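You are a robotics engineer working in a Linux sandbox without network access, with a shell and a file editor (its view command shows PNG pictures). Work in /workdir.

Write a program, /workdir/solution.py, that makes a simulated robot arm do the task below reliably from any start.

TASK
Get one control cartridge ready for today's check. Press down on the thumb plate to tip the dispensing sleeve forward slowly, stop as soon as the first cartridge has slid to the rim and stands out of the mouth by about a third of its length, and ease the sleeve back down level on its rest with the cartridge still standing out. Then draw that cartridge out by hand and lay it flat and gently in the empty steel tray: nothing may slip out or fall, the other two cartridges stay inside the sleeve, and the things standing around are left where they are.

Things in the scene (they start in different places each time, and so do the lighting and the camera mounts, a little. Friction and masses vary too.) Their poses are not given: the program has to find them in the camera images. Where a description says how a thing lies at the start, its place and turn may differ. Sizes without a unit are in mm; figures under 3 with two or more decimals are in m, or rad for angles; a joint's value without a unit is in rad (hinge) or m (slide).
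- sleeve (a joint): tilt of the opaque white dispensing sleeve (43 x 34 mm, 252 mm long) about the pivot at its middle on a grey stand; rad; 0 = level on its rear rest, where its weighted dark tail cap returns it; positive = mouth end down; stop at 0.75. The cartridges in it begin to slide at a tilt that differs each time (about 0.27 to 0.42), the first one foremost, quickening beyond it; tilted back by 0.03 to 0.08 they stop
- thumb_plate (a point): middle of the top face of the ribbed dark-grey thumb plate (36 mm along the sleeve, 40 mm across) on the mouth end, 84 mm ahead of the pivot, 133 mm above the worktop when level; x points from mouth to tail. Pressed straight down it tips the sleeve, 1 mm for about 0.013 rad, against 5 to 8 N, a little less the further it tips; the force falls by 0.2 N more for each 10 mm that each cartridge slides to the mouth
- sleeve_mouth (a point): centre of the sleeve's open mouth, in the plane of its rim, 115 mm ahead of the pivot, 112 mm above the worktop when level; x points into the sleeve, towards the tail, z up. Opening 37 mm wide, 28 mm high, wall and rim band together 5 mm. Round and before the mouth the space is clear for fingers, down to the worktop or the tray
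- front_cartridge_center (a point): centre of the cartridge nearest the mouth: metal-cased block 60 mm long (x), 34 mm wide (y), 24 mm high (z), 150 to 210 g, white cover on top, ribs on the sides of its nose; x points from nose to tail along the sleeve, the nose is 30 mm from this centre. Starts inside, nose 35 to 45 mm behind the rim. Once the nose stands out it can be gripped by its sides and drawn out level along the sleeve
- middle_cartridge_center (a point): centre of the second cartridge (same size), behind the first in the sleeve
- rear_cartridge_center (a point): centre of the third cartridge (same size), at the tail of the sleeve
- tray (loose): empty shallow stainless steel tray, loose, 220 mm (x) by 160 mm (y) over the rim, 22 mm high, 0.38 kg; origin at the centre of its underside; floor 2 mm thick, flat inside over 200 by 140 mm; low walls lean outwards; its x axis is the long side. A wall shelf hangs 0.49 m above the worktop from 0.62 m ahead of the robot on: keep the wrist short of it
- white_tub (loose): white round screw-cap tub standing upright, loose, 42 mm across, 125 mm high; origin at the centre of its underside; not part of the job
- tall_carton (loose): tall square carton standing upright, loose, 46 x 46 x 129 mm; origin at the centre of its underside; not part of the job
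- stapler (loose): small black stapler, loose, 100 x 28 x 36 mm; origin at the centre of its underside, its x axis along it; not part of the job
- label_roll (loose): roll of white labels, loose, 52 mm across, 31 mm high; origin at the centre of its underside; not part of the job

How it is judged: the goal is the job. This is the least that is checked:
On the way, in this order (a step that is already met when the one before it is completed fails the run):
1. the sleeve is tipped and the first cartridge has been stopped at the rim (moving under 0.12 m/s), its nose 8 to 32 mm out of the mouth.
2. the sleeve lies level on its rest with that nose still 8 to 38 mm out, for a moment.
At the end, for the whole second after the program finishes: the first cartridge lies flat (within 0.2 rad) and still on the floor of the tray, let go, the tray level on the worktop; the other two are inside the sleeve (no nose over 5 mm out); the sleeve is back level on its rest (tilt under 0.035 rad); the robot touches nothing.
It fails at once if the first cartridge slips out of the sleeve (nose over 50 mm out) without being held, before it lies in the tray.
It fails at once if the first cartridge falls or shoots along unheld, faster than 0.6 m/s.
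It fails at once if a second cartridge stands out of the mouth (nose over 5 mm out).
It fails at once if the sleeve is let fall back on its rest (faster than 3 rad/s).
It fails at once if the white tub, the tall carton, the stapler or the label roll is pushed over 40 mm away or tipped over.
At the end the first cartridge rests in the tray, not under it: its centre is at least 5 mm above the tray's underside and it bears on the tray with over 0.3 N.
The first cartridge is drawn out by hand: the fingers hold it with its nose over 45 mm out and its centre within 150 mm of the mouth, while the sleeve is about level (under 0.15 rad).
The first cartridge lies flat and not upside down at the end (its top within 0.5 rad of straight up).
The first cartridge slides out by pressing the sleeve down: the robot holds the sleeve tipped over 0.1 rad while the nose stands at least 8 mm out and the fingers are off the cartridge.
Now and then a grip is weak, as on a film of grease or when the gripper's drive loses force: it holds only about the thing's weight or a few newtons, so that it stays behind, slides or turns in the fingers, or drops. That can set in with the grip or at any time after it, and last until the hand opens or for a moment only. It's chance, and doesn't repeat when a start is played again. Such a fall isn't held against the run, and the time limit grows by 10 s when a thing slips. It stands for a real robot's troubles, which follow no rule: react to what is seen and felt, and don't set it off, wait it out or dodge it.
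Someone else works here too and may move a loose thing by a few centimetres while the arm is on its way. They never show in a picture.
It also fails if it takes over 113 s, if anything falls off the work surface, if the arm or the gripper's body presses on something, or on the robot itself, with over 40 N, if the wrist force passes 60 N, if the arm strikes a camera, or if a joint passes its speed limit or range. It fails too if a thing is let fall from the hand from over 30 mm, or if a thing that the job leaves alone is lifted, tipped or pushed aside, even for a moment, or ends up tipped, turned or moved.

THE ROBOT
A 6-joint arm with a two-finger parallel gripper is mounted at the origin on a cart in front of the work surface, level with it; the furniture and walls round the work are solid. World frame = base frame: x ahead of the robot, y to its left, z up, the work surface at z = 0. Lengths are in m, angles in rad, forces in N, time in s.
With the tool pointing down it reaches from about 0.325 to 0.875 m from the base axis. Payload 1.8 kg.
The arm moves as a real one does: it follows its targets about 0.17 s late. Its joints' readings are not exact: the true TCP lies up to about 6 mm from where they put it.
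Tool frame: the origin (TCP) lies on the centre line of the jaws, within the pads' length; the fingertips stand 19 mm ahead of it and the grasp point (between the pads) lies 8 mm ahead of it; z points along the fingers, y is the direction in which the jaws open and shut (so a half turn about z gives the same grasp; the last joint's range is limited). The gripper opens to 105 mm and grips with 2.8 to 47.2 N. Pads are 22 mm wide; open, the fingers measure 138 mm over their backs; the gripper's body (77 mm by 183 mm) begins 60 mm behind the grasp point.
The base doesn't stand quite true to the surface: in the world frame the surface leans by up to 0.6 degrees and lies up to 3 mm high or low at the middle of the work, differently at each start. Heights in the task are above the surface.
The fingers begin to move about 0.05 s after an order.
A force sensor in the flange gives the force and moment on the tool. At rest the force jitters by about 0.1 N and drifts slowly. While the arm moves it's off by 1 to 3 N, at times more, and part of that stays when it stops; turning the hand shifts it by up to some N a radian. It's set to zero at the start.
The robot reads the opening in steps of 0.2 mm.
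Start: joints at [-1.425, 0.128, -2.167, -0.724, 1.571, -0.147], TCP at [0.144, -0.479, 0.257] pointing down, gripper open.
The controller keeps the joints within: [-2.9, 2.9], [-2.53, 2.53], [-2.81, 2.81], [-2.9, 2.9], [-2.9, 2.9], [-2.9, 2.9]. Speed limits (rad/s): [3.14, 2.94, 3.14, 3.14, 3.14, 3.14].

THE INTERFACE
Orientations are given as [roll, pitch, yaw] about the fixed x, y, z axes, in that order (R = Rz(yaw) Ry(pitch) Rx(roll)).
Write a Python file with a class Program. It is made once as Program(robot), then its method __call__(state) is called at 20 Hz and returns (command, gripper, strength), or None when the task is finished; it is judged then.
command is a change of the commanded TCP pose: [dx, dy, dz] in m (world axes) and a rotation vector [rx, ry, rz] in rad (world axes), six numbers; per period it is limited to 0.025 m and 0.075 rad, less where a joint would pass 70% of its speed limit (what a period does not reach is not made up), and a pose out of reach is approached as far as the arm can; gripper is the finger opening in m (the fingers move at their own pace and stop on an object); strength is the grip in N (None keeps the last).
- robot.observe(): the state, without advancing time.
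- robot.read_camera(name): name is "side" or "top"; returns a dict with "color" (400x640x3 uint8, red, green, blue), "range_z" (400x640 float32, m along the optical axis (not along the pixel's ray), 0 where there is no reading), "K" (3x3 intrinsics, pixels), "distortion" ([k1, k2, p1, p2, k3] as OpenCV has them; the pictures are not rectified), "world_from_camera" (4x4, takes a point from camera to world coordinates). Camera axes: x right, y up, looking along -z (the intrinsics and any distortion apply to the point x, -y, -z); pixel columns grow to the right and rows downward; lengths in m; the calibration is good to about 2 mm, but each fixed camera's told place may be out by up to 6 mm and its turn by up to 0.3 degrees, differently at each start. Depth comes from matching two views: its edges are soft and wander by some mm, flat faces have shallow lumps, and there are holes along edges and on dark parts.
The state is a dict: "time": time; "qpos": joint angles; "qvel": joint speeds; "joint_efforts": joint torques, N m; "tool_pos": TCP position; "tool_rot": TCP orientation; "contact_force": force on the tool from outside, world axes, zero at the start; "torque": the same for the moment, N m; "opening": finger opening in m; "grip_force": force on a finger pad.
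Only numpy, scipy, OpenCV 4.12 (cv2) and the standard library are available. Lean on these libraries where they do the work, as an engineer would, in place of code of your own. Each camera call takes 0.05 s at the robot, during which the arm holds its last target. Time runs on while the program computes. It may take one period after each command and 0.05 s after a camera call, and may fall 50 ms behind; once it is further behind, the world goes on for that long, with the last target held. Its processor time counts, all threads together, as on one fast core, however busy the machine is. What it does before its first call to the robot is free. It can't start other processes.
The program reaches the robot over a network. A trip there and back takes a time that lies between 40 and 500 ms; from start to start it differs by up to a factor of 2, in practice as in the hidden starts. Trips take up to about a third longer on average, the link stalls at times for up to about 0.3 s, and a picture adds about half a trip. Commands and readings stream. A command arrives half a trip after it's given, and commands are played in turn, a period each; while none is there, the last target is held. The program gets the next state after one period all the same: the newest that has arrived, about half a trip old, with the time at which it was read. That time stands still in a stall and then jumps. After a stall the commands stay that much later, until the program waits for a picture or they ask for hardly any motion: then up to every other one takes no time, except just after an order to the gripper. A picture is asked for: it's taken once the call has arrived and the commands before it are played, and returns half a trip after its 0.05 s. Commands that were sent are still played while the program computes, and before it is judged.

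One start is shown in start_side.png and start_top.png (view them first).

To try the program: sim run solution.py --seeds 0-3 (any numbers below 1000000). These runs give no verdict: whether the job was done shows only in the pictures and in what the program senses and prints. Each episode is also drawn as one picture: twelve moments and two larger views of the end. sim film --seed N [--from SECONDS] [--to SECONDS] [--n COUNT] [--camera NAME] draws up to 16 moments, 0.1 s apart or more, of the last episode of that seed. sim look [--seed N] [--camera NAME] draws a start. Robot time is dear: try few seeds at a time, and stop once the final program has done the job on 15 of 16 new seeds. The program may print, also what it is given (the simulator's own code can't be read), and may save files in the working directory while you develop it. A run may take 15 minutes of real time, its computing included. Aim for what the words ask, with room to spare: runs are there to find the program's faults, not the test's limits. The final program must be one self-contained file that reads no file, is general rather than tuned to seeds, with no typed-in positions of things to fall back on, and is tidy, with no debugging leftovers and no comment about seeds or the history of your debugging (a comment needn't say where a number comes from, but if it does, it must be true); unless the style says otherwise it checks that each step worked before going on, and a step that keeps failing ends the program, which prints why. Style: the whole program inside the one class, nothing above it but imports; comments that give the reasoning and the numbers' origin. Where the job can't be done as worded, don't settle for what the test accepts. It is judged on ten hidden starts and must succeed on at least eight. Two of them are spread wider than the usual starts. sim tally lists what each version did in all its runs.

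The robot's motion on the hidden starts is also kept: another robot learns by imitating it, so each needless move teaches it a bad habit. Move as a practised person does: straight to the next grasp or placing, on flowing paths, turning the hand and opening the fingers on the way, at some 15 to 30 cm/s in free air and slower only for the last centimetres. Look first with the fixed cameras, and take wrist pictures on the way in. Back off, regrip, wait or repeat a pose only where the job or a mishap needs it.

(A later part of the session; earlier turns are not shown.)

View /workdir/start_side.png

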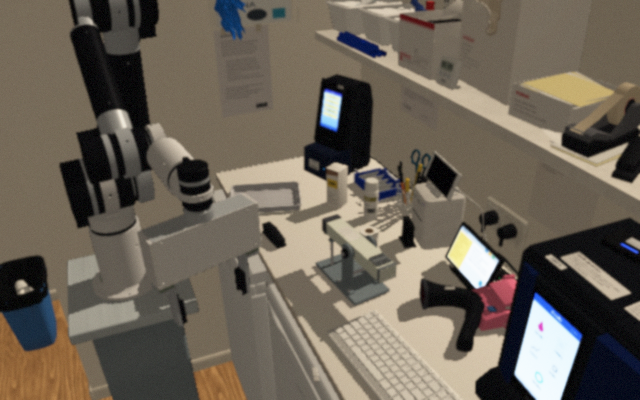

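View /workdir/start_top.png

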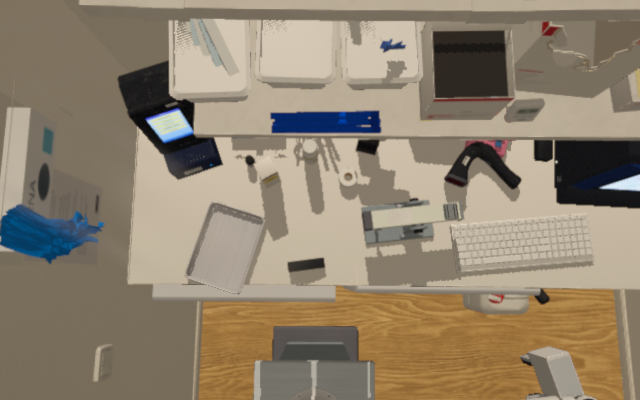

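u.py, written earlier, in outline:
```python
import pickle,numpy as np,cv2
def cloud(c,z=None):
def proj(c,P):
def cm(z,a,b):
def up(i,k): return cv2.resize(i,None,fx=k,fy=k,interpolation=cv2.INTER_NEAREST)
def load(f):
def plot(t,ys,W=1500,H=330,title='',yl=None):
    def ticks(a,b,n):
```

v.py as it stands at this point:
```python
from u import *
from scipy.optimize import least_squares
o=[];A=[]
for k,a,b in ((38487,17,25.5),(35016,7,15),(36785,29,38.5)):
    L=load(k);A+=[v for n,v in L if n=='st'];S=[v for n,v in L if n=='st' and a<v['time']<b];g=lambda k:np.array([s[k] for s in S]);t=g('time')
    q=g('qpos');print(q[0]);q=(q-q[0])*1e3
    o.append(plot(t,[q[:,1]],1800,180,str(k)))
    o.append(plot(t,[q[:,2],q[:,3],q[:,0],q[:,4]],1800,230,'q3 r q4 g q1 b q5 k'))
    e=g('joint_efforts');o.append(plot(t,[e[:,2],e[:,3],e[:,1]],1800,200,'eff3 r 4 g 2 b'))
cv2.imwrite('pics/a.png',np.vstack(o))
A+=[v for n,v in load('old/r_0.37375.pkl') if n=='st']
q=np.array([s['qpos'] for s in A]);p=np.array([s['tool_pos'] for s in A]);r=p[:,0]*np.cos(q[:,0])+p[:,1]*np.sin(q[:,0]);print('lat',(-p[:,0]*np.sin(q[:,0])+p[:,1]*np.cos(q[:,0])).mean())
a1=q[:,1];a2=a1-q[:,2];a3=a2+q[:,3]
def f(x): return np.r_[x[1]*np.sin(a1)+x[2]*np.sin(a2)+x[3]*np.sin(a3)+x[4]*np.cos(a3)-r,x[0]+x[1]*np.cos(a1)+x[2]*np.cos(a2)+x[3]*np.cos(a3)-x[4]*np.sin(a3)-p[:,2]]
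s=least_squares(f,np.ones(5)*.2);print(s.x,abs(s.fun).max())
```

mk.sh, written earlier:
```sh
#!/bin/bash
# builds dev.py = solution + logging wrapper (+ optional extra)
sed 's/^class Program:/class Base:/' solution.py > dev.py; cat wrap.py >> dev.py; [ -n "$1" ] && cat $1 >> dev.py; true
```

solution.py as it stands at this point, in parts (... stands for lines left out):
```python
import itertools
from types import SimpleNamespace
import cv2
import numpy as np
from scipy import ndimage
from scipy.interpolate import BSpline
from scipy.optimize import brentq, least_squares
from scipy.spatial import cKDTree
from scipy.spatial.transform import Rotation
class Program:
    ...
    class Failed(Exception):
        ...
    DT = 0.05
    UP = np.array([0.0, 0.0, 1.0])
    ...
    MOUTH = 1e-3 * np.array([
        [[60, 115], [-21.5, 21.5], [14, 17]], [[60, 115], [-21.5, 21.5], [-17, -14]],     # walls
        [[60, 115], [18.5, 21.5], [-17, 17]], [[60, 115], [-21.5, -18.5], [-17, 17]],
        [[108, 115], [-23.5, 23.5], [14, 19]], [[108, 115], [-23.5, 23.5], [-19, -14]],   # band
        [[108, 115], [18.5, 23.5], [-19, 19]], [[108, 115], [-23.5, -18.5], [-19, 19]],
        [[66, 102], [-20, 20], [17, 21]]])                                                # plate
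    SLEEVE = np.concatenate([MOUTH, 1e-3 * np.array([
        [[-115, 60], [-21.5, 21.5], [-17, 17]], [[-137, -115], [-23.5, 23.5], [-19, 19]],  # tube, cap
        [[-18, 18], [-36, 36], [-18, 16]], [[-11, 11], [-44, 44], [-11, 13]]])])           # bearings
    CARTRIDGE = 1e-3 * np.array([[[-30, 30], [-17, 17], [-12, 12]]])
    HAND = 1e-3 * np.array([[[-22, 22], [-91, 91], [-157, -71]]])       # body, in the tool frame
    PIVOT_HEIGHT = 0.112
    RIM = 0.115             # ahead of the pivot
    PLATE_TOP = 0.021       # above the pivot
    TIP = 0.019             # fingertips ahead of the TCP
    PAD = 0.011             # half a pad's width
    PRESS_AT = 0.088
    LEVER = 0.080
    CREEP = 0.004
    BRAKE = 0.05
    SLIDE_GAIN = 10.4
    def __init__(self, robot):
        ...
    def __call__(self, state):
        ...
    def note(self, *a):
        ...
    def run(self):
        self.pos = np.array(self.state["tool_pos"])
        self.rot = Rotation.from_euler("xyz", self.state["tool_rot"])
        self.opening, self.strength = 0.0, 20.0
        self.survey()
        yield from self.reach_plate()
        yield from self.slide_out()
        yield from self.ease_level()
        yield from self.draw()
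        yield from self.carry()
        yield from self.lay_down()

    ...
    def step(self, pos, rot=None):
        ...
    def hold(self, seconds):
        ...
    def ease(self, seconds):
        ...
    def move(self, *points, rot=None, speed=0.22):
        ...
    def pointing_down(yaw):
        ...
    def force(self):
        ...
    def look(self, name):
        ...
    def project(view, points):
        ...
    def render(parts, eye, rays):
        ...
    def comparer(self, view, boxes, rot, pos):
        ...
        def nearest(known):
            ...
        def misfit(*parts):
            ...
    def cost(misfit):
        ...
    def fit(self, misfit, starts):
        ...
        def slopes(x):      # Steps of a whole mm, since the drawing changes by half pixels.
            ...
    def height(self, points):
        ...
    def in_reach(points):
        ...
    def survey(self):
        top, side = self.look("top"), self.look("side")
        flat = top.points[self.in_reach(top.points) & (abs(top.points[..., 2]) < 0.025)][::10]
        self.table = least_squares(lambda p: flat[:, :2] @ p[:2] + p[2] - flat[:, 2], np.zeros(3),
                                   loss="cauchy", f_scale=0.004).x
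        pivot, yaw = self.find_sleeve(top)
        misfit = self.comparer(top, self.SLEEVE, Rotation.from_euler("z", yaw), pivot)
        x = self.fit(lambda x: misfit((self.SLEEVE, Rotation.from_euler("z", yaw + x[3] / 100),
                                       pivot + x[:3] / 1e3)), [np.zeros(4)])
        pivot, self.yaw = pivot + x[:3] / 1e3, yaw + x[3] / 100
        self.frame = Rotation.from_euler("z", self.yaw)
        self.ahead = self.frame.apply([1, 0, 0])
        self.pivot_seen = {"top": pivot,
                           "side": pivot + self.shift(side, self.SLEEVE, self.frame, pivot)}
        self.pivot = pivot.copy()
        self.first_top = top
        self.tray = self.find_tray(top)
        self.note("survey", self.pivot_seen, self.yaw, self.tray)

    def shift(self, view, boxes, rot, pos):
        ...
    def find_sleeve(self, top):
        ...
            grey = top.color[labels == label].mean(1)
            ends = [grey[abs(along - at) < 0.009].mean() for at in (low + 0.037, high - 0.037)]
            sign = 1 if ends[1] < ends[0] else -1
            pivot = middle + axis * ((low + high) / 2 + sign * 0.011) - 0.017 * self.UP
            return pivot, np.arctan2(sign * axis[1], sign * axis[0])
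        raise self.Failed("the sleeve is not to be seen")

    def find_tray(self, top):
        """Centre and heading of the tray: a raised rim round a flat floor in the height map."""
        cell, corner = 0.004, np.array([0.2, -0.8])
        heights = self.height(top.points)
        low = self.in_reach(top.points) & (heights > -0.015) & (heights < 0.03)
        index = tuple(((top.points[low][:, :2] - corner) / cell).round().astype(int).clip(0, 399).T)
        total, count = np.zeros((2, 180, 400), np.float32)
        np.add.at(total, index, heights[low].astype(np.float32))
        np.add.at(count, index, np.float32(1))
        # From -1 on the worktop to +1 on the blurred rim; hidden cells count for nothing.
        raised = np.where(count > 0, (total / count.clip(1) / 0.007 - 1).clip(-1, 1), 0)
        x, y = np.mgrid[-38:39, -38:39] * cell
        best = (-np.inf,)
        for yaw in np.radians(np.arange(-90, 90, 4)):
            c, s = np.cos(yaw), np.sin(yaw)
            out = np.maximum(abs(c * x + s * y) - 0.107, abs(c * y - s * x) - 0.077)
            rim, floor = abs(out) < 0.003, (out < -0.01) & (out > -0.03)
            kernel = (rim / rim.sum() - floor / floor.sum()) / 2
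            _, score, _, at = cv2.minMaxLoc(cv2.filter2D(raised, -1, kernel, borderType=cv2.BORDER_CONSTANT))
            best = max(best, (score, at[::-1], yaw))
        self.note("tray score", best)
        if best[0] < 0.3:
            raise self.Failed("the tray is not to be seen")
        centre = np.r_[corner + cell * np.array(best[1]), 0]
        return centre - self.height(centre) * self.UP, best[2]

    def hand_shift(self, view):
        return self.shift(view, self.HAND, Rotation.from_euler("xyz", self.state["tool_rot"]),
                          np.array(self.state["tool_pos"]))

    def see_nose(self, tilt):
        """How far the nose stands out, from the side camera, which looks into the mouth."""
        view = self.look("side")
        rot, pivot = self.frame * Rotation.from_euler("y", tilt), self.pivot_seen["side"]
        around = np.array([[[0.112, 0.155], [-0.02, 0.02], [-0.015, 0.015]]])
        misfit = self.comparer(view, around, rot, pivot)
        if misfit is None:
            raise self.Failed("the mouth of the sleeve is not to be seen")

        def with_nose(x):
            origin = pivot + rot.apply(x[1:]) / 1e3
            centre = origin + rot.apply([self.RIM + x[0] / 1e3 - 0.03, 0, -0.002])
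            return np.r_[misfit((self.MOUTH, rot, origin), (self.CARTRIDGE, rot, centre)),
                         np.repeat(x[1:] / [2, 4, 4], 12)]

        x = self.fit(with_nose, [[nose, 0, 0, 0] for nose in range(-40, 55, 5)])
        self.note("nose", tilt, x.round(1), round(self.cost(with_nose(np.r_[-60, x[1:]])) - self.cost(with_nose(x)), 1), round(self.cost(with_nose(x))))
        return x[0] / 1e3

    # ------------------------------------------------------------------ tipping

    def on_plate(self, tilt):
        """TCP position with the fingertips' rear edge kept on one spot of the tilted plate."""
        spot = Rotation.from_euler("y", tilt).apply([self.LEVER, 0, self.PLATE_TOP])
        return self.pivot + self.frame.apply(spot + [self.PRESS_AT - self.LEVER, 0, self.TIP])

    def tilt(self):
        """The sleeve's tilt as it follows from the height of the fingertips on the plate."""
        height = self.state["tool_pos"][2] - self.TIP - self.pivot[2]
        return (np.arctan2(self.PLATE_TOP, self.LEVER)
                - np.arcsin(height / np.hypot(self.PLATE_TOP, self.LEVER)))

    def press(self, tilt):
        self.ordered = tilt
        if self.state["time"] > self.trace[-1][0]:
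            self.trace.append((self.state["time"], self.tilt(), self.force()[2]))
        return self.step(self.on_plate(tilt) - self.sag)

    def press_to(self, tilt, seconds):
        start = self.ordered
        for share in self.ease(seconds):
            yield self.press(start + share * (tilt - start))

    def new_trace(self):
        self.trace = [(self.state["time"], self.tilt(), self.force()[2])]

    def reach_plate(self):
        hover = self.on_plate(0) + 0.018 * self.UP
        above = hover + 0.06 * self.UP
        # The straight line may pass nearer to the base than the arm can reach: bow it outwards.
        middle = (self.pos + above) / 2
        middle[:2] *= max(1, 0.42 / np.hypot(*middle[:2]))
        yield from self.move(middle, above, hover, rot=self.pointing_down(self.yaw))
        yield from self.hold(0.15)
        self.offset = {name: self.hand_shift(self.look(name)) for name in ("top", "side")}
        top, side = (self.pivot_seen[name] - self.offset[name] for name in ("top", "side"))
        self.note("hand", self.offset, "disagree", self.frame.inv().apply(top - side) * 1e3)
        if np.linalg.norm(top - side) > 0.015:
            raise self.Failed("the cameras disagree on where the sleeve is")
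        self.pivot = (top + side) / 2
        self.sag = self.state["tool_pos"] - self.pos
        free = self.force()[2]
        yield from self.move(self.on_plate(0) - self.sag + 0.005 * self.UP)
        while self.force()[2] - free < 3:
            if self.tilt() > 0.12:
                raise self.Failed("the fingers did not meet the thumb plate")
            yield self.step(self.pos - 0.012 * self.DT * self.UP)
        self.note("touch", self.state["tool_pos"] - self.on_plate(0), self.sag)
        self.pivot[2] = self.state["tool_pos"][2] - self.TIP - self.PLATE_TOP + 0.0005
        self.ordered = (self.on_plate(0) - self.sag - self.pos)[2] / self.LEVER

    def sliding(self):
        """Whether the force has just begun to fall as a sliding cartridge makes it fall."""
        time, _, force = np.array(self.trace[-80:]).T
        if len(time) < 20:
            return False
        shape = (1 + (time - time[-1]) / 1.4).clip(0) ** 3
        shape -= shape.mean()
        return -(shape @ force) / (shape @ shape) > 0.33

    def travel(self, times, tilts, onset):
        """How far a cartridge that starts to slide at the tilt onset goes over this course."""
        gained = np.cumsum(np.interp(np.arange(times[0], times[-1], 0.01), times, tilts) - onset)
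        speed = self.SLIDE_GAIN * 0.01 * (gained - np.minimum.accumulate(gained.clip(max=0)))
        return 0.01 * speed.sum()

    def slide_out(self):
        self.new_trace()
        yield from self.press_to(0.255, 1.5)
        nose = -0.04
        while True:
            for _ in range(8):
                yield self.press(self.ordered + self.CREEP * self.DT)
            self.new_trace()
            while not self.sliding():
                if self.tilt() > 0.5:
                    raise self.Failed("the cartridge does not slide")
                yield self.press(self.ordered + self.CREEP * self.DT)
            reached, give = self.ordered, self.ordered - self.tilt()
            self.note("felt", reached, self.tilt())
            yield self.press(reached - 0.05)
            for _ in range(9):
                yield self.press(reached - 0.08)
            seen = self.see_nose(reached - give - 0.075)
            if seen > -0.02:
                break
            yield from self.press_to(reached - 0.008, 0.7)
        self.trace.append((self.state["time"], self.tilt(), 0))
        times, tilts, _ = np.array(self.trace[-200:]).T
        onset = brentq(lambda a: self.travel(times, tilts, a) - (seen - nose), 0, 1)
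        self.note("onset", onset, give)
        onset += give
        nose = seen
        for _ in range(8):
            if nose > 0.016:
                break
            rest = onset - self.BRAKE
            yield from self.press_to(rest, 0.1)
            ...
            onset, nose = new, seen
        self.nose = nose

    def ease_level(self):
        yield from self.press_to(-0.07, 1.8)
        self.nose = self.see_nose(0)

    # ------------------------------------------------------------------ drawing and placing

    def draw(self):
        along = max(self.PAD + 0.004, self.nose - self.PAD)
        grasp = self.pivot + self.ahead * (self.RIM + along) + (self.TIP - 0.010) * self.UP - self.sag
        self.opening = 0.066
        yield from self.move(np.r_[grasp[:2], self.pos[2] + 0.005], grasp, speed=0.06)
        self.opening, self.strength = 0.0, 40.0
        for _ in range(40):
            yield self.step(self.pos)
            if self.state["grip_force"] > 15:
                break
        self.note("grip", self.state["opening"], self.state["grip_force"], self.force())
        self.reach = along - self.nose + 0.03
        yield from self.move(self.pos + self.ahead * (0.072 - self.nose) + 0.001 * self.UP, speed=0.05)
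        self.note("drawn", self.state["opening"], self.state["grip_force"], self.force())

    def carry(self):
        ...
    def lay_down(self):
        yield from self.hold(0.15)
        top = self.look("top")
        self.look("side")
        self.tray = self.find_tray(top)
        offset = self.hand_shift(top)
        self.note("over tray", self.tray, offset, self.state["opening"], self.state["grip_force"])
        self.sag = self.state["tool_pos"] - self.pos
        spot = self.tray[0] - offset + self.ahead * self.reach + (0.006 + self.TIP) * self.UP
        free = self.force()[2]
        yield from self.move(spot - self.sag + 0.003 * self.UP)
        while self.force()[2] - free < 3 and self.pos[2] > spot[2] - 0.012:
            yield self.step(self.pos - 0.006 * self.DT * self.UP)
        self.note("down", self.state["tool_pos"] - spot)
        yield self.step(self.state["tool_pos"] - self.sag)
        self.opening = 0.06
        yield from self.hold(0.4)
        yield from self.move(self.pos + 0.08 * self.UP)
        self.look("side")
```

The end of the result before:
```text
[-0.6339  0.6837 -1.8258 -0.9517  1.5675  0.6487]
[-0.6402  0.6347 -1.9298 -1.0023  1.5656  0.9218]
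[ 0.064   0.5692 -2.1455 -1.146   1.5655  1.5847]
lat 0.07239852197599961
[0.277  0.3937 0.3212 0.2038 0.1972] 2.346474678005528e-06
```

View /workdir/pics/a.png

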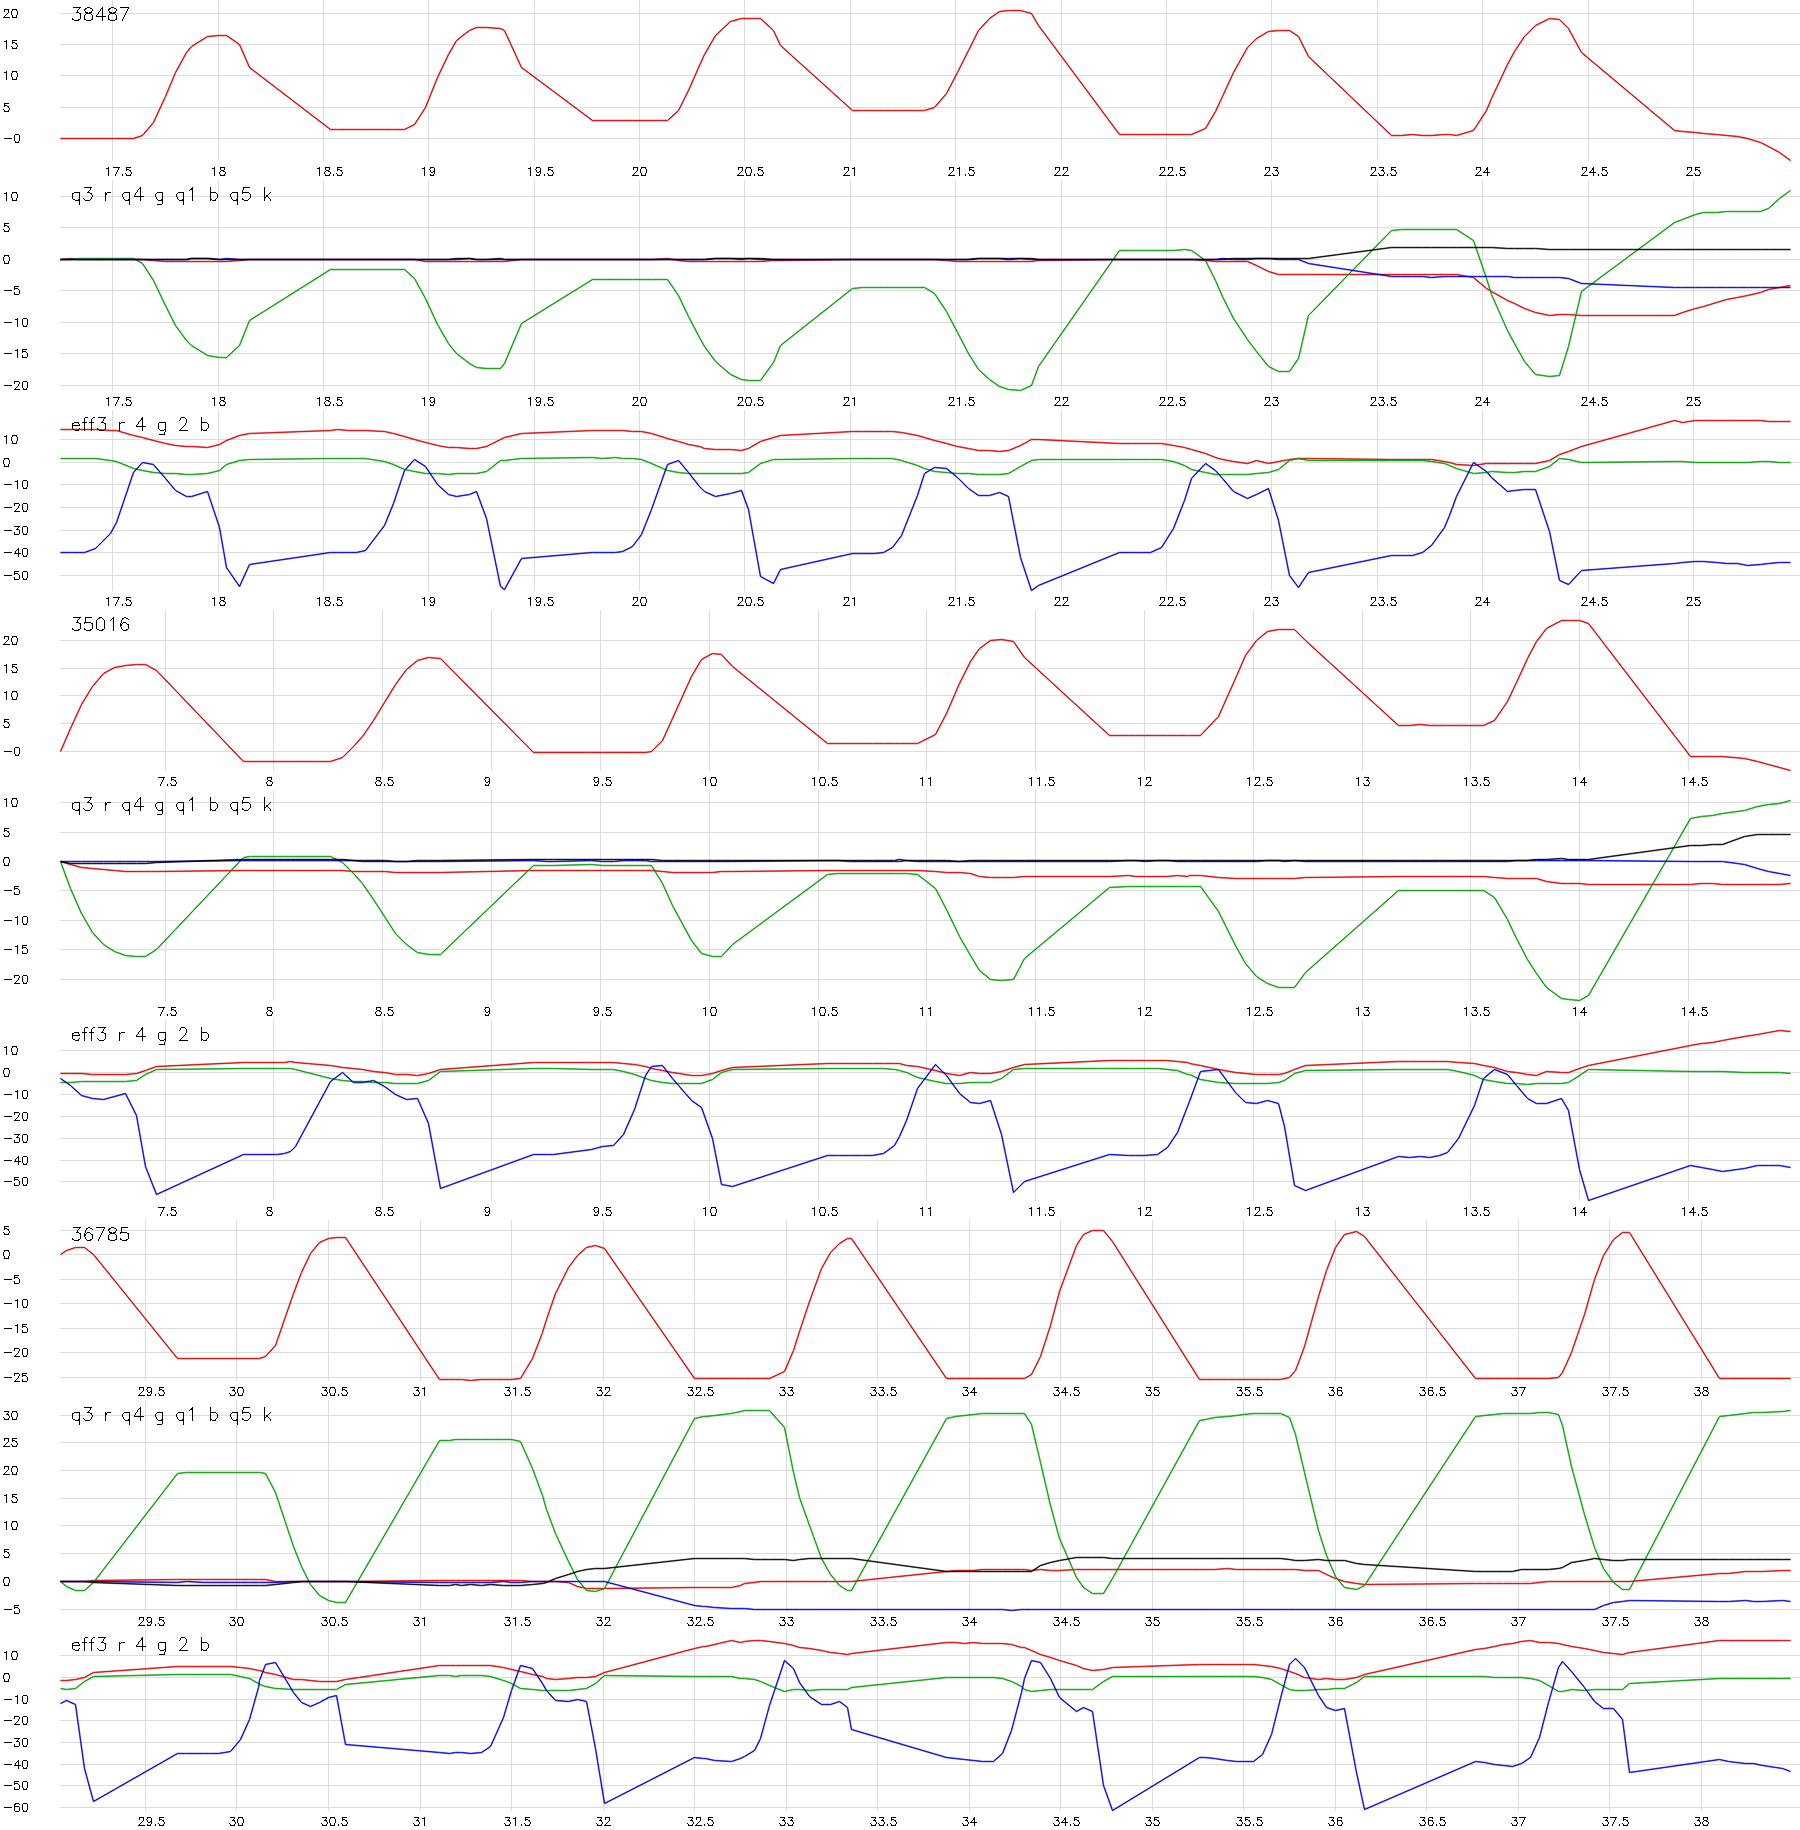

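```bash
cd /workdir; cat > v.py <<'E'
from u import *
from scipy.spatial.transform import Rotation as Rot
for k in (38487,35016,36785,38368):
    L=load(k);I=[i for i,x in enumerate(L) if x[0]=='side'][1:];print(k);R0=None
    for i in I[:2]+I[-11:]:
        s=L[i][1]['st'];c=[v for n,v in L[:i] if n=='st'][-1]['cmd'];R=Rot.from_euler('xyz',s['tool_rot']);R0=R if R0 is None else R0
        print('%.1f'%s['time'],((s['tool_pos']-c)*1e3).round(1),((R*R0.inv()).as_rotvec()*1e3).round(1),s['joint_efforts'].round(1),s['contact_force'].round(1))
    s=L[-1][1];print('end',((s['tool_pos']-s['cmd'])*1e3).round(1),((Rot.from_euler('xyz',s['tool_rot'])*R0.inv()).as_rotvec()*1e3).round(1))
E
python3 v.py
```

```text
38487
3.7 [ 0.8 -1.3  2.9] [0. 0. 0.] [ 11.6 -10.6  11.1  -6.1  -0.8   0.7] [ 0.2  0.5 -0.4]
7.0 [ 3.1  0.  -0.9] [-3.2 -2.   4.4] [ -4.  -40.1  16.4   0.6  -0.   -0.5] [0.9 0.2 6.8]
14.6 [ 3.9 -0.5  0.2] [-5.5 -4.9  4.3] [ -4.6 -39.5  14.9   1.6   0.   -0.7] [ 3.7 -3.4  6.8]
15.9 [ 4.  -0.5  0.2] [-5.7 -5.   4.3] [ -4.8 -39.5  14.8   1.8   0.   -0.7] [ 4.  -4.5  6.6]
17.1 [ 4.1 -0.5  0.3] [-5.9 -5.2  4.3] [ -4.8 -39.5  14.3   1.7  -0.   -0.7] [ 3.8 -4.2  6.9]
18.4 [ 4.2 -0.6  0.4] [-6.1 -5.4  4.4] [ -4.9 -39.6  14.2   1.7  -0.   -0.6] [ 3.8 -4.6  7.1]
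19.7 [ 4.2 -0.6  0.4] [-6.1 -5.4  4.3] [ -4.9 -39.7  13.8   1.7  -0.1  -0.7] [ 3.6 -4.7  6.2]
21.0 [ 4.2 -0.6  0.4] [-6.1 -5.4  4.4] [ -4.9 -40.   13.4   1.6  -0.1  -0.7] [ 3.6 -4.7  5.5]
22.2 [ 3.7 -0.2  2.2] [-4.6 -3.3  4.4] [ -9.7 -39.7   8.2   1.2   0.3  -0.7] [ 3.3 -4.1  5.4]
23.5 [ 1.7 -0.5  1.4] [ 0.  -0.3  1.6] [-12.4 -40.8   1.1   0.8   0.5  -0.6] [ 3.3 -0.   5.3]
24.8 [-1.5  0.4 -1.1] [ 4.6  6.3 -0.1] [-10.9 -43.2  15.3   0.4   0.6  -0.5] [ 2.2 -1.2  2.7]
27.0 [-0.6 -3.2  1.4] [ 2.4  1.4 -3.5] [ 14.6 -45.   11.9  -0.6  -0.3   0.7] [-0.   0.2 -0.1]
27.3 [ 0.5 -1.2  1.4] [ 2.4  1.4 -0.3] [ 11.2 -45.7   9.4  -0.6  -0.7   0.8] [-0.2 -0.4 -0.3]
end [ 1.3 16.   6.8] [-1.9 -1.4  6.8]
35016
4.2 [ 0.9 -1.2  2.1] [0. 0. 0.] [ 11.1 -10.9   3.1  -5.9  -0.8   0.7] [1.3 0.  0.1]
7.8 [ 1.8 -0.3 -1.2] [-5.1 -1.7  0.2] [  5.2 -37.4   4.6   1.7   0.3  -0.3] [ 5.1 -3.2  7.6]
4.2 [ 0.9 -1.2  2.1] [0. 0. 0.] [ 11.1 -10.9   3.1  -5.9  -0.8   0.7] [1.3 0.  0.1]
7.8 [ 1.8 -0.3 -1.2] [-5.1 -1.7  0.2] [  5.2 -37.4   4.6   1.7   0.3  -0.3] [ 5.1 -3.2  7.6]
9.1 [ 1.8 -0.3 -1.3] [-5.  -1.5  0.2] [  4.9 -37.4   4.4   1.7   0.3  -0.3] [ 4.2 -2.6  7.5]
10.5 [ 1.8 -0.2 -1.3] [-4.9 -1.4  0.2] [  4.8 -37.8   4.1   1.7   0.3  -0.4] [ 4.1 -3.1  7.4]
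11.8 [ 1.6 -0.1 -1.4] [-4.9 -1.2  0.2] [  4.6 -37.7   5.4   1.9   0.3  -0.4] [ 4.2 -4.4  7.4]
13.1 [ 1.5  0.1 -1.8] [-4.1 -0.1  0.2] [  4.5 -38.5   5.    1.3   0.4  -0.4] [ 3.7 -4.1  5.4]
14.5 [ 0.1  1.8 -0.6] [2.3 4.6 2.7] [ -7.6 -41.6  11.4   0.3   1.1  -0.7] [ 1.8 -2.4  2.6]
16.6 [-0.4 -1.1  0.6] [ 1.   3.1 -0.7] [ 10.9 -42.8  19.2  -0.7  -0.2   0.6] [ 1.2  0.  -0.5]
17.0 [-0.2 -0.6  0.7] [1.1 3.2 0.1] [ 11.1 -43.7  19.8  -0.7   0.5   0.7] [ 1.1 -0.  -0. ]
end [ 5.4 19.7  8.8] [-7.  -5.5  6.4]
36785
5.3 [ 0.2 -0.7  1.1] [0. 0. 0.] [12.4 -6.9 18.9 -6.  -0.8  0.8] [ 0.3 -0.9 -0. ]
9.2 [-0.2  1.1 -1.8] [-3.1 -3.5  1.4] [  2.1 -33.8   7.9   1.6   0.6  -0.4] [ 6.  -0.7  6.9]
26.9 [ 0.1  1.5 -1.5] [-3.6 -4.5  1.7] [  0.3 -34.2   6.2   1.4   0.6  -0.7] [ 5.5 -5.1  6.5]
28.3 [ 0.1  1.4 -1.5] [-3.7 -4.2  1.7] [  0.3 -34.7   5.7   1.4   0.6  -0.6] [ 5.7 -5.7  6.7]
29.6 [ 0.1  1.4 -1.6] [-3.7 -4.   1.7] [  0.4 -35.1   5.2   1.2   0.6  -0.6] [ 5.5 -5.3  6. ]
31.1 [-0.4  1.4  0.3] [-3.7 -2.3  3.3] [ -5.2 -34.6   5.6   0.8   1.5  -0.7] [ 3.5 -5.2  5.3]
32.4 [-1.4  0.2 -0.3] [0.8 2.8 1. ] [-11.7 -36.2  11.7   0.3   0.4  -0.7] [2.1 0.6 4.2]
33.8 [-0.  -0.9  0.6] [-1.5  0.   0.3] [ -5.3 -36.2  16.    0.    0.3   0.3] [ 0.7 -4.   3.8]
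35.2 [ 0.4 -0.4  1. ] [ 0.9 -0.9 -1.5] [  2.1 -36.5   5.8   0.4  -0.1  -0.9] [ 3.5 -1.8  3.4]
36.7 [-1.1 -0.9 -0.2] [-1.5  2.8  0. ] [  8.7 -38.5  12.2   0.3   0.8  -0.1] [ 3.2 -1.7  2.6]
38.1 [-0.4  0.4  0.3] [0.6 1.1 1.6] [  5.1 -37.5  17.1  -0.5   0.1   0.4] [ 0.5 -2.4  1.8]
40.3 [ 0.1 -1.   0.7] [-1.   0.5 -0.1] [ 11.1 -38.8  18.5  -0.7  -0.1   0.7] [ 0.7 -0.2  0. ]
40.7 [ 0.1 -0.7  0.8] [-1.   0.6  0.4] [ 11.2 -40.   18.5  -0.7   0.5   0.7] [ 0.5 -0.3  0.1]
end [  2.2 -26.    3.7] [ 1.3 -7.3 -0.1]
38368
5.3 [ 1.7 -0.6  2.6] [0. 0. 0.] [11.4 -6.   2.  -6.  -0.8  0.7] [0.  1.3 0.1]
8.8 [-0.1  1.  -1.7] [-3.4  0.4  0.6] [  3.  -33.3   7.5   1.5   0.4  -0.5] [ 3.6 -0.1  7.1]
12.9 [-0.2  1.2 -1.7] [-3.5  0.5  1. ] [  2.3 -33.6   7.4   1.5   0.4  -0.7] [ 3.9 -0.7  7.4]
14.2 [ 0.   1.2 -1.6] [-3.5 -0.   0.9] [  2.1 -33.5   6.7   1.5   0.4  -0.7] [ 4.1 -0.7  7.3]
15.5 [-0.3  1.3 -1.8] [-3.6  0.6  1. ] [  1.9 -33.5   7.7   1.5   0.4  -0.8] [ 4.  -1.2  7.3]
16.9 [-0.2  1.3 -1.8] [-3.6  0.8  1. ] [  1.8 -34.    7.1   1.4   0.5  -0.7] [ 4.  -1.8  6.4]
18.2 [-0.4  1.3 -1.2] [-3.5  1.7  1.9] [ -0.3 -34.3   7.1   1.1   0.7  -0.6] [ 3.2 -1.6  5.3]
19.6 [-1.8  0.6 -0.6] [1.1 7.3 1.2] [-11.7 -35.4  14.8   0.3   0.4  -0.7] [0.5 2.4 4.3]
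20.9 [-0.2 -0.6  0.6] [0.3 3.4 0.1] [ -9.  -34.9  13.3   0.4  -0.8  -0.2] [1.6 0.  3.9]
22.2 [-0.2 -0.7  0.6] [-0.3  3.3  0.1] [ -6.2 -35.2  13.6   0.4  -0.4   0.2] [2.  0.2 3.4]
23.6 [-0.4 -0.7  0.5] [-0.2  4.2  0.1] [ -3.2 -35.7  13.3   0.1   0.4   0.6] [1.5 0.1 2.4]
25.8 [ 0.  -0.4  0.7] [0.5 4.2 0.2] [ 11.3 -38.4  18.2  -0.6   0.1   0.6] [-0.2  1.3  0. ]
26.2 [ 0.  -0.4  0.8] [0.5 4.4 0.1] [ 11.2 -39.6  18.3  -0.7  -0.    0.6] [-0.4  1.1  0. ]
end [ -0.6 -23.3   5.2] [ 1.6 -5.9 -0.2]
```

```bash
cd /workdir; python3 - <<'E'
s=open('solution.py').read()
a=s.index("    def see_nose");
s=s[:a]+'''    def see_nose(self, tilt):
        """How far the nose stands out, or None while the side camera shows an empty mouth."""
        view = self.look("side")
        rot, pivot = self.frame * Rotation.from_euler("y", tilt), self.pivot_seen["side"]
        around = np.array([[[0.112, 0.155], [-0.02, 0.02], [-0.015, 0.015]]])
        misfit = self.comparer(view, around, rot, pivot)
        if misfit is None:
            raise self.Failed("the mouth of the sleeve is not to be seen")

        def with_nose(x):       # The mouth may shift by a few mm, as depth edges wander.
            origin = pivot + rot.apply(x[1:]) / 1e3
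            centre = origin + rot.apply([self.RIM + x[0] / 1e3 - 0.03, 0, -0.002])
            return np.r_[misfit((self.MOUTH, rot, origin), (self.CARTRIDGE, rot, centre)),
                         np.repeat(x[1:] / [2, 4, 4], 12)]

        x = self.fit(with_nose, [[nose, 0, 0, 0] for nose in range(-20, 55, 5)])
        evidence = self.cost(with_nose(np.r_[-60, x[1:]])) - self.cost(with_nose(x))
        self.note("nose", tilt, x.round(1), round(evidence), round(self.cost(with_nose(x))))
        # Empty mouths were seen to score up to 13, a nose at the rim 50 or more.
        return x[0] / 1e3 if evidence > 25 else None

    # ------------------------------------------------------------------ tipping

    def on_plate(self, tilt):
        """TCP position with the fingertips' rear edge on one spot of the tilted plate."""
        spot = Rotation.from_euler("y", tilt).apply([self.LEVER, 0, self.PLATE_TOP])
        return self.pivot + self.frame.apply(spot + [self.PRESS_AT - self.LEVER, 0, self.TIP])

    def tilt(self):
        """The sleeve's tilt as it follows from the height of the fingertips on the plate."""
        height = self.state["tool_pos"][2] - self.TIP - self.pivot[2]
        return (np.arctan2(self.PLATE_TOP, self.LEVER)
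                - np.arcsin(height / np.hypot(self.PLATE_TOP, self.LEVER)))

    def press(self, tilt):
        pos, rot, swing = self.anchor
        z = self.on_plate(tilt)[2]
        outward = np.array([np.cos(swing), np.sin(swing), 0])
        out, up = pos @ outward - 0.204, (pos[2] + z) / 2 + 0.197 - 0.277
        lean = (pos[2] - z) * up / (0.197 * out + 0.204 * up)
        self.ordered = tilt
        return self.step(np.r_[pos[:2], z], Rotation.from_rotvec(lean * np.cross(self.UP, outward)) * rot)

    def reach_plate(self):
        hover = self.on_plate(0) + 0.018 * self.UP
        above = hover + 0.05 * self.UP
        # The straight line may pass nearer to the base than the arm can reach: bow it outwards.
        middle = (self.pos + above) / 2
        middle[:2] *= max(1, 0.42 / np.hypot(*middle[:2]))
        yield from self.move(middle, above, hover, rot=self.pointing_down(self.yaw))
        yield from self.hold(0.15)
        self.offset = {name: self.hand_shift(self.look(name)) for name in ("top", "side")}
        top, side = (self.pivot_seen[name] - self.offset[name] for name in ("top", "side"))
        self.note("hand", self.offset, "disagree", self.frame.inv().apply(top - side) * 1e3)
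        if np.linalg.norm(top - side) > 0.015:
            raise self.Failed("the cameras disagree on where the sleeve is")
        self.pivot = (top + side) / 2
        free = self.force()[2]
        yield from self.move(self.on_plate(0) + 0.004 * self.UP)
        while self.force()[2] - free < 3 or self.tilt() < -0.07:
            if self.tilt() > 0.12:
                raise self.Failed("the fingers did not meet the thumb plate")
            yield self.step(self.pos - 0.012 * self.DT * self.UP)
        self.note("touch", self.state["tool_pos"] - self.on_plate(0))
        self.pivot[2] = self.state["tool_pos"][2] - self.TIP - self.PLATE_TOP + 0.0005

    def load(self):
        """The force on the plate, averaged against its jitter."""
        readings = []
        for _ in range(4):
            readings.append(self.force()[2])
            yield self.step(self.pos)
        return np.mean(readings + [self.force()[2]])

    def dip(self, depth):
        start = self.ordered
        for share in [*self.ease(0.3), 1, 1]:
            yield self.press(start + share * (depth - start))
        self.peak = 0
        for share in [0.55] + [1] * 7:
            yield self.press(depth - share * 0.16)
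            self.peak = max(self.peak, self.tilt())

    def slide_out(self):
        yield from self.move(self.on_plate(0.2), speed=0.015)
        yield from self.hold(0.5)
        self.anchor = (np.array(self.state["tool_pos"]), Rotation.from_euler("xyz", self.state["tool_rot"]),
                       self.state["qpos"][0])
        self.ordered = self.tilt()
        load = yield from self.load()
        depth, nose = 0.31, None
        for _ in range(40):
            yield from self.dip(depth)
            before, nose = nose, self.see_nose(depth - 0.15)
            if nose is not None and nose > 0.016:
                return
            last, load = load, (yield from self.load())
            moved = (last - load) / 65 if None in (before, nose) else nose - before
            wanted = 0.012 if nose is None else min(0.012, 0.8 * (0.021 - nose))
            self.note("dip", depth, self.peak, depth - self.peak, "F", round(load, 2), "moved", round(moved * 1e3, 1), round((last - load) / .065, 1), "want", round(wanted * 1e3))
            depth += np.clip(0.25 * (np.sqrt(wanted) - np.sqrt(max(moved, 0))), -0.03, 0.014)
            if depth > 0.6:
                break
        raise self.Failed("the cartridge does not slide to the rim")

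    def ease_level(self):
        yield from self.move(self.on_plate(0) + 0.006 * self.UP, rot=self.pointing_down(self.yaw), speed=0.02)
        yield from self.hold(0.1)
        self.nose = self.see_nose(0)
        if self.nose is None or self.nose < 0.008:
            raise self.Failed("no cartridge stands out of the level sleeve")

'''+s[s.index("    # ------------------------------------------------------------------ drawing"):]
s=s.replace(" * self.UP - self.sag\n"," * self.UP\n").replace("0.072 - self.nose","0.08 - self.nose").replace("speed=0.05)","speed=0.07)")
s=s.replace("def find_tray(self, top):","def find_tray(self, top, last=None):").replace("self.tray = self.find_tray(top)\n        offset","self.tray = self.find_tray(top, self.tray)\n        offset")
s=s.replace("""        for yaw in np.radians(np.arange(-90, 90, 4)):""","""        yaws, near = np.radians(np.arange(-90, 90, 4)), None
        if last is not None:        # Someone may have moved it by a few centimetres.
            yaws = last[1] + np.radians(np.arange(-28, 29, 4))
            near = cv2.circle(np.zeros(raised.shape, np.uint8),
                              ((last[0][:2] - corner) / cell).astype(int)[::-1].tolist(), 22, 1, -1)
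        for yaw in yaws:""").replace("cv2.BORDER_CONSTANT))","cv2.BORDER_CONSTANT), near)")
s=s.replace("        self.sag = self.state[\"tool_pos\"] - self.pos\n        spot","        spot").replace("spot - self.sag + 0.003","spot + 0.004").replace('self.state["tool_pos"] - self.sag','self.state["tool_pos"]')
s=s.replace('self.note("grip", ','self.note("grip", self.frame.inv().apply(self.state["tool_pos"] - grasp) * 1e3, ')
open('solution.py','w').write(s)
E
cat > go.sh <<'E'
#!/bin/bash
sim run dev.py --seeds $1 > last.txt; cat last.txt >> all.txt; grep -v -e survey -e 'drawn, pic' -e printed last.txt | sed -z 's/\n *[0-9.]* dip/ dip/g; s/peaks (forces[^)]*)//g'
E
chmod +x go.sh; ./mk.sh truth.py; ./go.sh 1,2,5,7
```

```text
seed 1: ran (29.05 s, 0.87 s of it while the program computed)
  : {'wrist_N': 8.98, 'joint_speed': 0.2}
    0.42 tray score (0.6521692276000977, (75, 277), 0.24434609527920614)
    3.73 hand {'top': array([-0.0041,  0.0034, -0.0012]), 'side': array([ 0.0033, -0.0037, -0.0005])} disagree [-3.3508 -1.2095  0.9548]
    5.03 touch [ 0.0016 -0.0009 -0.0009]
    7.43 nose 0.16 [-20.   -0.8  -1.8  -1. ] 0 107 dip 0.31 0.2791 0.0309 F 6.7 moved 10.9 10.9 want 12
    8.74 nose 0.1612 [-20.   -0.6  -1.4   0.2] 0 94 dip 0.3112 0.2702 0.0411 F 6.72 moved -0.3 -0.3 want 12
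    10.00 nose 0.1752 [-11.4   0.2  -2.7   0.5] 0 95 dip 0.3252 0.2832 0.042 F 6.57 moved 2.4 2.4 want 12
    11.31 nose 0.1892 [-20.   -0.3  -0.9   0.6] 0 96 dip 0.3392 0.2961 0.0432 F 6.55 moved 0.3 0.3 want 12
    12.63 nose 0.2032 [-20.   -0.9  -1.9   0.7] 0 96 dip 0.3532 0.307 0.0462 F 7.11 moved -8.6 -8.6 want 12
    13.91 nose 0.2172 [-20.   -1.   -1.1   0.7] 0 100 dip 0.3672 0.3188 0.0484 F 6.33 moved 12.0 12.0 want 12
    15.22 nose 0.2173 [-20.   -1.   -2.    1.1] 0 99 dip 0.3673 0.3164 0.0509 F 6.69 moved -5.6 -5.6 want 12
    16.57 nose 0.2313 [-20.   -0.4  -0.8   0.5] 0 92 dip 0.3813 0.3291 0.0522 F 6.71 moved -0.2 -0.2 want 12
    17.83 nose 0.2453 [-20.    0.   -1.2   1.2] 0 85 dip 0.3953 0.3407 0.0546 F 6.58 moved 2.0 2.0 want 12
    19.16 nose 0.2593 [-20.   -0.7  -1.5   0.8] 0 90 dip 0.4093 0.3559 0.0533 F 6.36 moved 3.4 3.4 want 12
    20.48 nose 0.2722 [-20.   -0.5  -1.8   2. ] 0 86 dip 0.4222 0.3656 0.0566 F 5.52 moved 12.9 12.9 want 12
    21.85 nose 0.2712 [-20.   -0.2  -1.8   2.1] 0 82 dip 0.4212 0.369 0.0521 F 5.1 moved 6.4 6.4 want 12
    23.21 nose 0.2785 [-20.   -0.8  -1.5   2.1] 0 85 dip 0.4285 0.3702 0.0583 F 4.63 moved 7.2 7.2 want 12
    24.52 nose 0.2846 [10.4 -0.1 -0.9  1.5] 250 88 dip 0.4346 0.3839 0.0507 F 2.96 moved 25.7 25.7 want 8
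    25.79 nose 0.2675 [37.6  0.3 -1.5  0.2] 896 146
    27.61 nose 0 [-18.1  -0.2  -2.1   0.8] 1 112
    Stopped at 27.3 s: no cartridge stands out of the level sleeve
    log 0.38487
seed 2: ran (36.72 s, 0.39 s of it while the program computed)
  : {'wrist_N': 11.64, 'joint_speed': 0.33}
    0.63 tray score (0.6718947887420654, (74, 181), -0.17453292519943295)
    5.53 hand {'top': array([0.0032, 0.    , 0.0038]), 'side': array([0.0026, 0.0033, 0.0045])} disagree [ 1.1248  1.455  -0.9325]
    7.09 touch [ 0.0006 -0.0004 -0.0036]
    9.62 nose 0.16 [-23.    0.1   0.2  -0.5] 5 76 dip 0.31 0.2876 0.0224 F 7.67 moved 16.6 16.6 want 12
    11.04 nose 0.1551 [-27.4   0.3   1.2  -0.9] 1 74 dip 0.3051 0.2609 0.0442 F 7.43 moved 3.7 3.7 want 12
    12.43 nose 0.1673 [-21.    0.2   0.6  -1.5] 2 68 dip 0.3173 0.2885 0.0288 F 7.66 moved -3.6 -3.6 want 12
    13.90 nose 0.1813 [-20.4  -0.4   0.   -0.9] 2 66 dip 0.3313 0.2926 0.0388 F 7.38 moved 4.3 4.3 want 12
    15.22 nose 0.1924 [-20.3  -0.4  -0.1  -0.9] 1 68 dip 0.3424 0.3045 0.0379 F 7.58 moved -3.0 -3.0 want 12
    16.65 nose 0.2064 [-23.   -0.6   1.2  -0.7] 2 66 dip 0.3564 0.3158 0.0406 F 7.53 moved 0.6 0.6 want 12
    18.03 nose 0.2204 [-17.2  -0.4   0.9  -2. ] 9 71 dip 0.3704 0.3369 0.0335 F 7.55 moved -0.3 -0.3 want 12
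    19.48 nose 0.2344 [-15.8   0.1  -0.2  -0.4] 10 65 dip 0.3844 0.361 0.0234 F 7.33 moved 3.5 3.5 want 12
    20.83 nose 0.247 [-17.3  -0.1   1.   -2.3] 5 61 dip 0.397 0.3703 0.0267 F 7.01 moved 4.8 4.8 want 12
    22.23 nose 0.2571 [-14.2   0.6   0.5  -0.6] 10 58 dip 0.4071 0.3668 0.0403 F 6.9 moved 1.8 1.8 want 12
    23.62 nose 0.2711 [-18.3   0.1   1.1  -2.3] 3 68 dip 0.4211 0.383 0.0381 F 6.9 moved 0.0 0.0 want 12
    25.01 nose 0.2851 [-18.7  -0.    1.2  -1.5] 2 57 dip 0.4351 0.3942 0.0409 F 6.55 moved 5.4 5.4 want 12
    26.37 nose 0.2942 [-9.2  0.5  1.1 -0.4] 23 56 dip 0.4442 0.407 0.0372 F 4.55 moved 30.7 30.7 want 12
    27.76 nose 0.2778 [-10.5  -0.4   0.4   0.1] 21 59 dip 0.4278 0.3797 0.048 F 5.33 moved -12.1 -12.1 want 12
    29.16 nose 0.2918 [-6.3 -0.1  0.4 -0.3] 42 57 dip 0.4418 0.382 0.0597 F 4.8 moved 8.2 8.2 want 12
    30.55 nose 0.2965 [ 3.1  0.1  0.3 -0.3] 84 57 dip 0.4465 0.4004 0.0462 F 4.04 moved 9.4 11.8 want 12
    31.91 nose 0.2997 [10.1  0.6  0.2 -1. ] 148 59 dip 0.4497 0.4018 0.0479 F 3.31 moved 7.0 11.2 want 9
    33.28 nose 0.3021 [45.5  0.1  0.4 -4.7] 482 111
    35.27 nose 0 [-14.   -0.1   0.9   0.8] 79 69
    Stopped at 34.9 s: no cartridge stands out of the level sleeve
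    log 0.35704
seed 5: ran (25.21 s, 0.48 s of it while the program computed)
  : {'wrist_N': 9.37, 'joint_speed': 0.26}
    0.80 tray score (0.674095094203949, (74, 259), -0.10471975511965978)
    4.24 hand {'top': array([-0.0037, -0.0013, -0.0006]), 'side': array([-0.0036, -0.0027,  0.0062])} disagree [-2.0147  1.1628 -0.5278]
    5.56 touch [ 0.0003 -0.0007 -0.0022]
    8.10 nose 0.16 [-15.4  -1.5   0.9  -2.4] 4 95 dip 0.31 0.271 0.039 F 6.8 moved 12.4 12.4 want 12
    9.66 nose 0.1596 [-14.6  -1.    1.1  -2.5] 4 96 dip 0.3096 0.2729 0.0367 F 7.04 moved -3.7 -3.7 want 12
    11.08 nose 0.1736 [-11.7  -1.8   0.7  -3.1] 8 103 dip 0.3236 0.2875 0.0361 F 7.16 moved -1.7 -1.7 want 12
    12.48 nose 0.1876 [-12.8  -1.9   1.4  -3. ] 8 105 dip 0.3376 0.3022 0.0354 F 6.89 moved 4.2 4.2 want 12
    13.84 nose 0.1988 [-11.2  -1.4   0.5  -2.2] 11 93 dip 0.3488 0.315 0.0338 F 6.68 moved 3.1 3.1 want 12
    15.19 nose 0.2123 [-10.9  -1.4   1.1  -2.3] 8 92 dip 0.3623 0.3312 0.0311 F 6.08 moved 9.3 9.3 want 12
    16.52 nose 0.2156 [-11.2  -1.5   1.4  -1.9] 8 103 dip 0.3656 0.3304 0.0351 F 5.57 moved 7.8 7.8 want 12
    17.88 nose 0.2208 [-10.7  -0.7   1.   -2. ] 7 91 dip 0.3708 0.3175 0.0534 F 5.14 moved 6.6 6.6 want 12
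    19.24 nose 0.2279 [-9.2 -1.9  0.6 -0.2] 16 85 dip 0.3779 0.3197 0.0583 F 4.96 moved 2.8 2.8 want 12
    20.64 nose 0.2419 [ 6.9 -1.4  0.7 -0.3] 202 89 dip 0.3919 0.3401 0.0518 F 3.63 moved 20.6 20.6 want 11
    22.02 nose 0.2326 [41.7 -1.2  1.3 -4.4] 962 177
    23.73 nose 0 [-18.2  -1.4   0.2  -0.8] 19 111
    Stopped at 23.4 s: no cartridge stands out of the level sleeve
    log 0.35016
seed 7: ran (47.53 s, 0.47 s of it while the program computed)
  : {'wrist_N': 22.77, 'joint_speed': 0.31}
    0.65 tray score (0.6541084051132202, (74, 272), 0.24434609527920614)
    4.04 hand {'top': array([-0.0006,  0.0012,  0.0011]), 'side': array([-0.0032,  0.0004,  0.0022])} disagree [ 3.3197  3.2498 -1.6716]
    5.35 touch [ 0.0004 -0.     -0.002 ]
    7.93 nose 0.16 [-15.3  -0.7   1.6  -0.1] 5 93 dip 0.31 0.2741 0.0359 F 6.76 moved 12.3 12.3 want 12
    9.31 nose 0.1597 [-17.1   0.2   2.9  -0.8] 5 92 dip 0.3097 0.2778 0.0319 F 6.47 moved 4.4 4.4 want 12
    10.68 nose 0.1704 [-18.3  -0.7   3.4  -0.5] 3 92 dip 0.3204 0.285 0.0354 F 6.5 moved -0.5 -0.5 want 12
    12.09 nose 0.1844 [-15.7  -0.4   2.5  -5.5] 7 93 dip 0.3344 0.3049 0.0296 F 6.73 moved -3.6 -3.6 want 12
    13.49 nose 0.1984 [-16.   -0.8   1.8  -0.6] 3 98 dip 0.3484 0.3067 0.0418 F 6.79 moved -0.8 -0.8 want 12
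    14.83 nose 0.2124 [-16.1  -0.4   2.2   0. ] 2 87 dip 0.3624 0.3286 0.0339 F 6.31 moved 7.3 7.3 want 12
    16.25 nose 0.2184 [-12.7  -1.    1.9  -0.7] 11 86 dip 0.3684 0.3318 0.0366 F 6.58 moved -4.2 -4.2 want 12
    17.62 nose 0.2324 [-15.3  -0.4   1.6  -0.6] 4 86 dip 0.3824 0.347 0.0354 F 6.48 moved 1.6 1.6 want 12
    18.98 nose 0.2464 [-13.1  -0.6   1.4  -0.8] 6 81 dip 0.3964 0.3561 0.0403 F 6.32 moved 2.4 2.4 want 12
    20.33 nose 0.2604 [-12.6  -0.9   2.8  -0. ] 7 90 dip 0.4104 0.3682 0.0422 F 6.65 moved -5.0 -5.0 want 12
    21.78 nose 0.2744 [-11.7  -1.8   1.8   1.1] 7 83 dip 0.4244 0.3811 0.0433 F 6.28 moved 5.7 5.7 want 12
    23.22 nose 0.2829 [-10.7  -0.7   2.3   0.2] 9 92 dip 0.4329 0.3863 0.0466 F 6.43 moved -2.3 -2.3 want 12
    24.66 nose 0.2969 [-15.7  -0.5   2.3   1.4] 1 77 dip 0.4469 0.4058 0.0411 F 5.87 moved 8.5 8.5 want 12
    26.06 nose 0.3013 [-12.9  -0.6   1.9   0.8] 3 74 dip 0.4513 0.3896 0.0617 F 5.8 moved 1.1 1.1 want 12
    27.49 nose 0.3153 [-10.9   0.1   2.5   2. ] 7 73 dip 0.4653 0.412 0.0532 F 5.45 moved 5.4 5.4 want 12
    28.93 nose 0.3243 [-10.3  -0.6   2.2   2.1] 5 77 dip 0.4743 0.4177 0.0565 F 4.86 moved 9.0 9.0 want 12
    30.27 nose 0.328 [-10.5  -1.    2.9   1.8] 7 72 dip 0.478 0.4101 0.0678 F 4.66 moved 3.2 3.2 want 12
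    31.66 nose 0.3412 [19.3 -0.4  2.7  2.2] 420 79
    33.86 nose 0 [35.9 -0.2  2.6 -3.6] 729 110
    35.61 truth
    38.51 grip [1.0358 0.9852 1.8628] 0.0338 39.8693 [ 0.201  -0.9036 -0.4056]
    39.17 drawn 0.0338 39.8692 [ 0.493   0.1814 -1.0707]
    43.36 tray score (0.38796794414520264, (74, 272), 0.24434609527920614)
    43.36 over tray (array([0.496 , 0.288 , 0.0027]), 0.24434609527920614) [ 0.0025 -0.0007  0.0008] 0.0338 39.8698
    44.42 down [-0.0013 -0.0013  0.0065]
    log 0.36806
4 run
```

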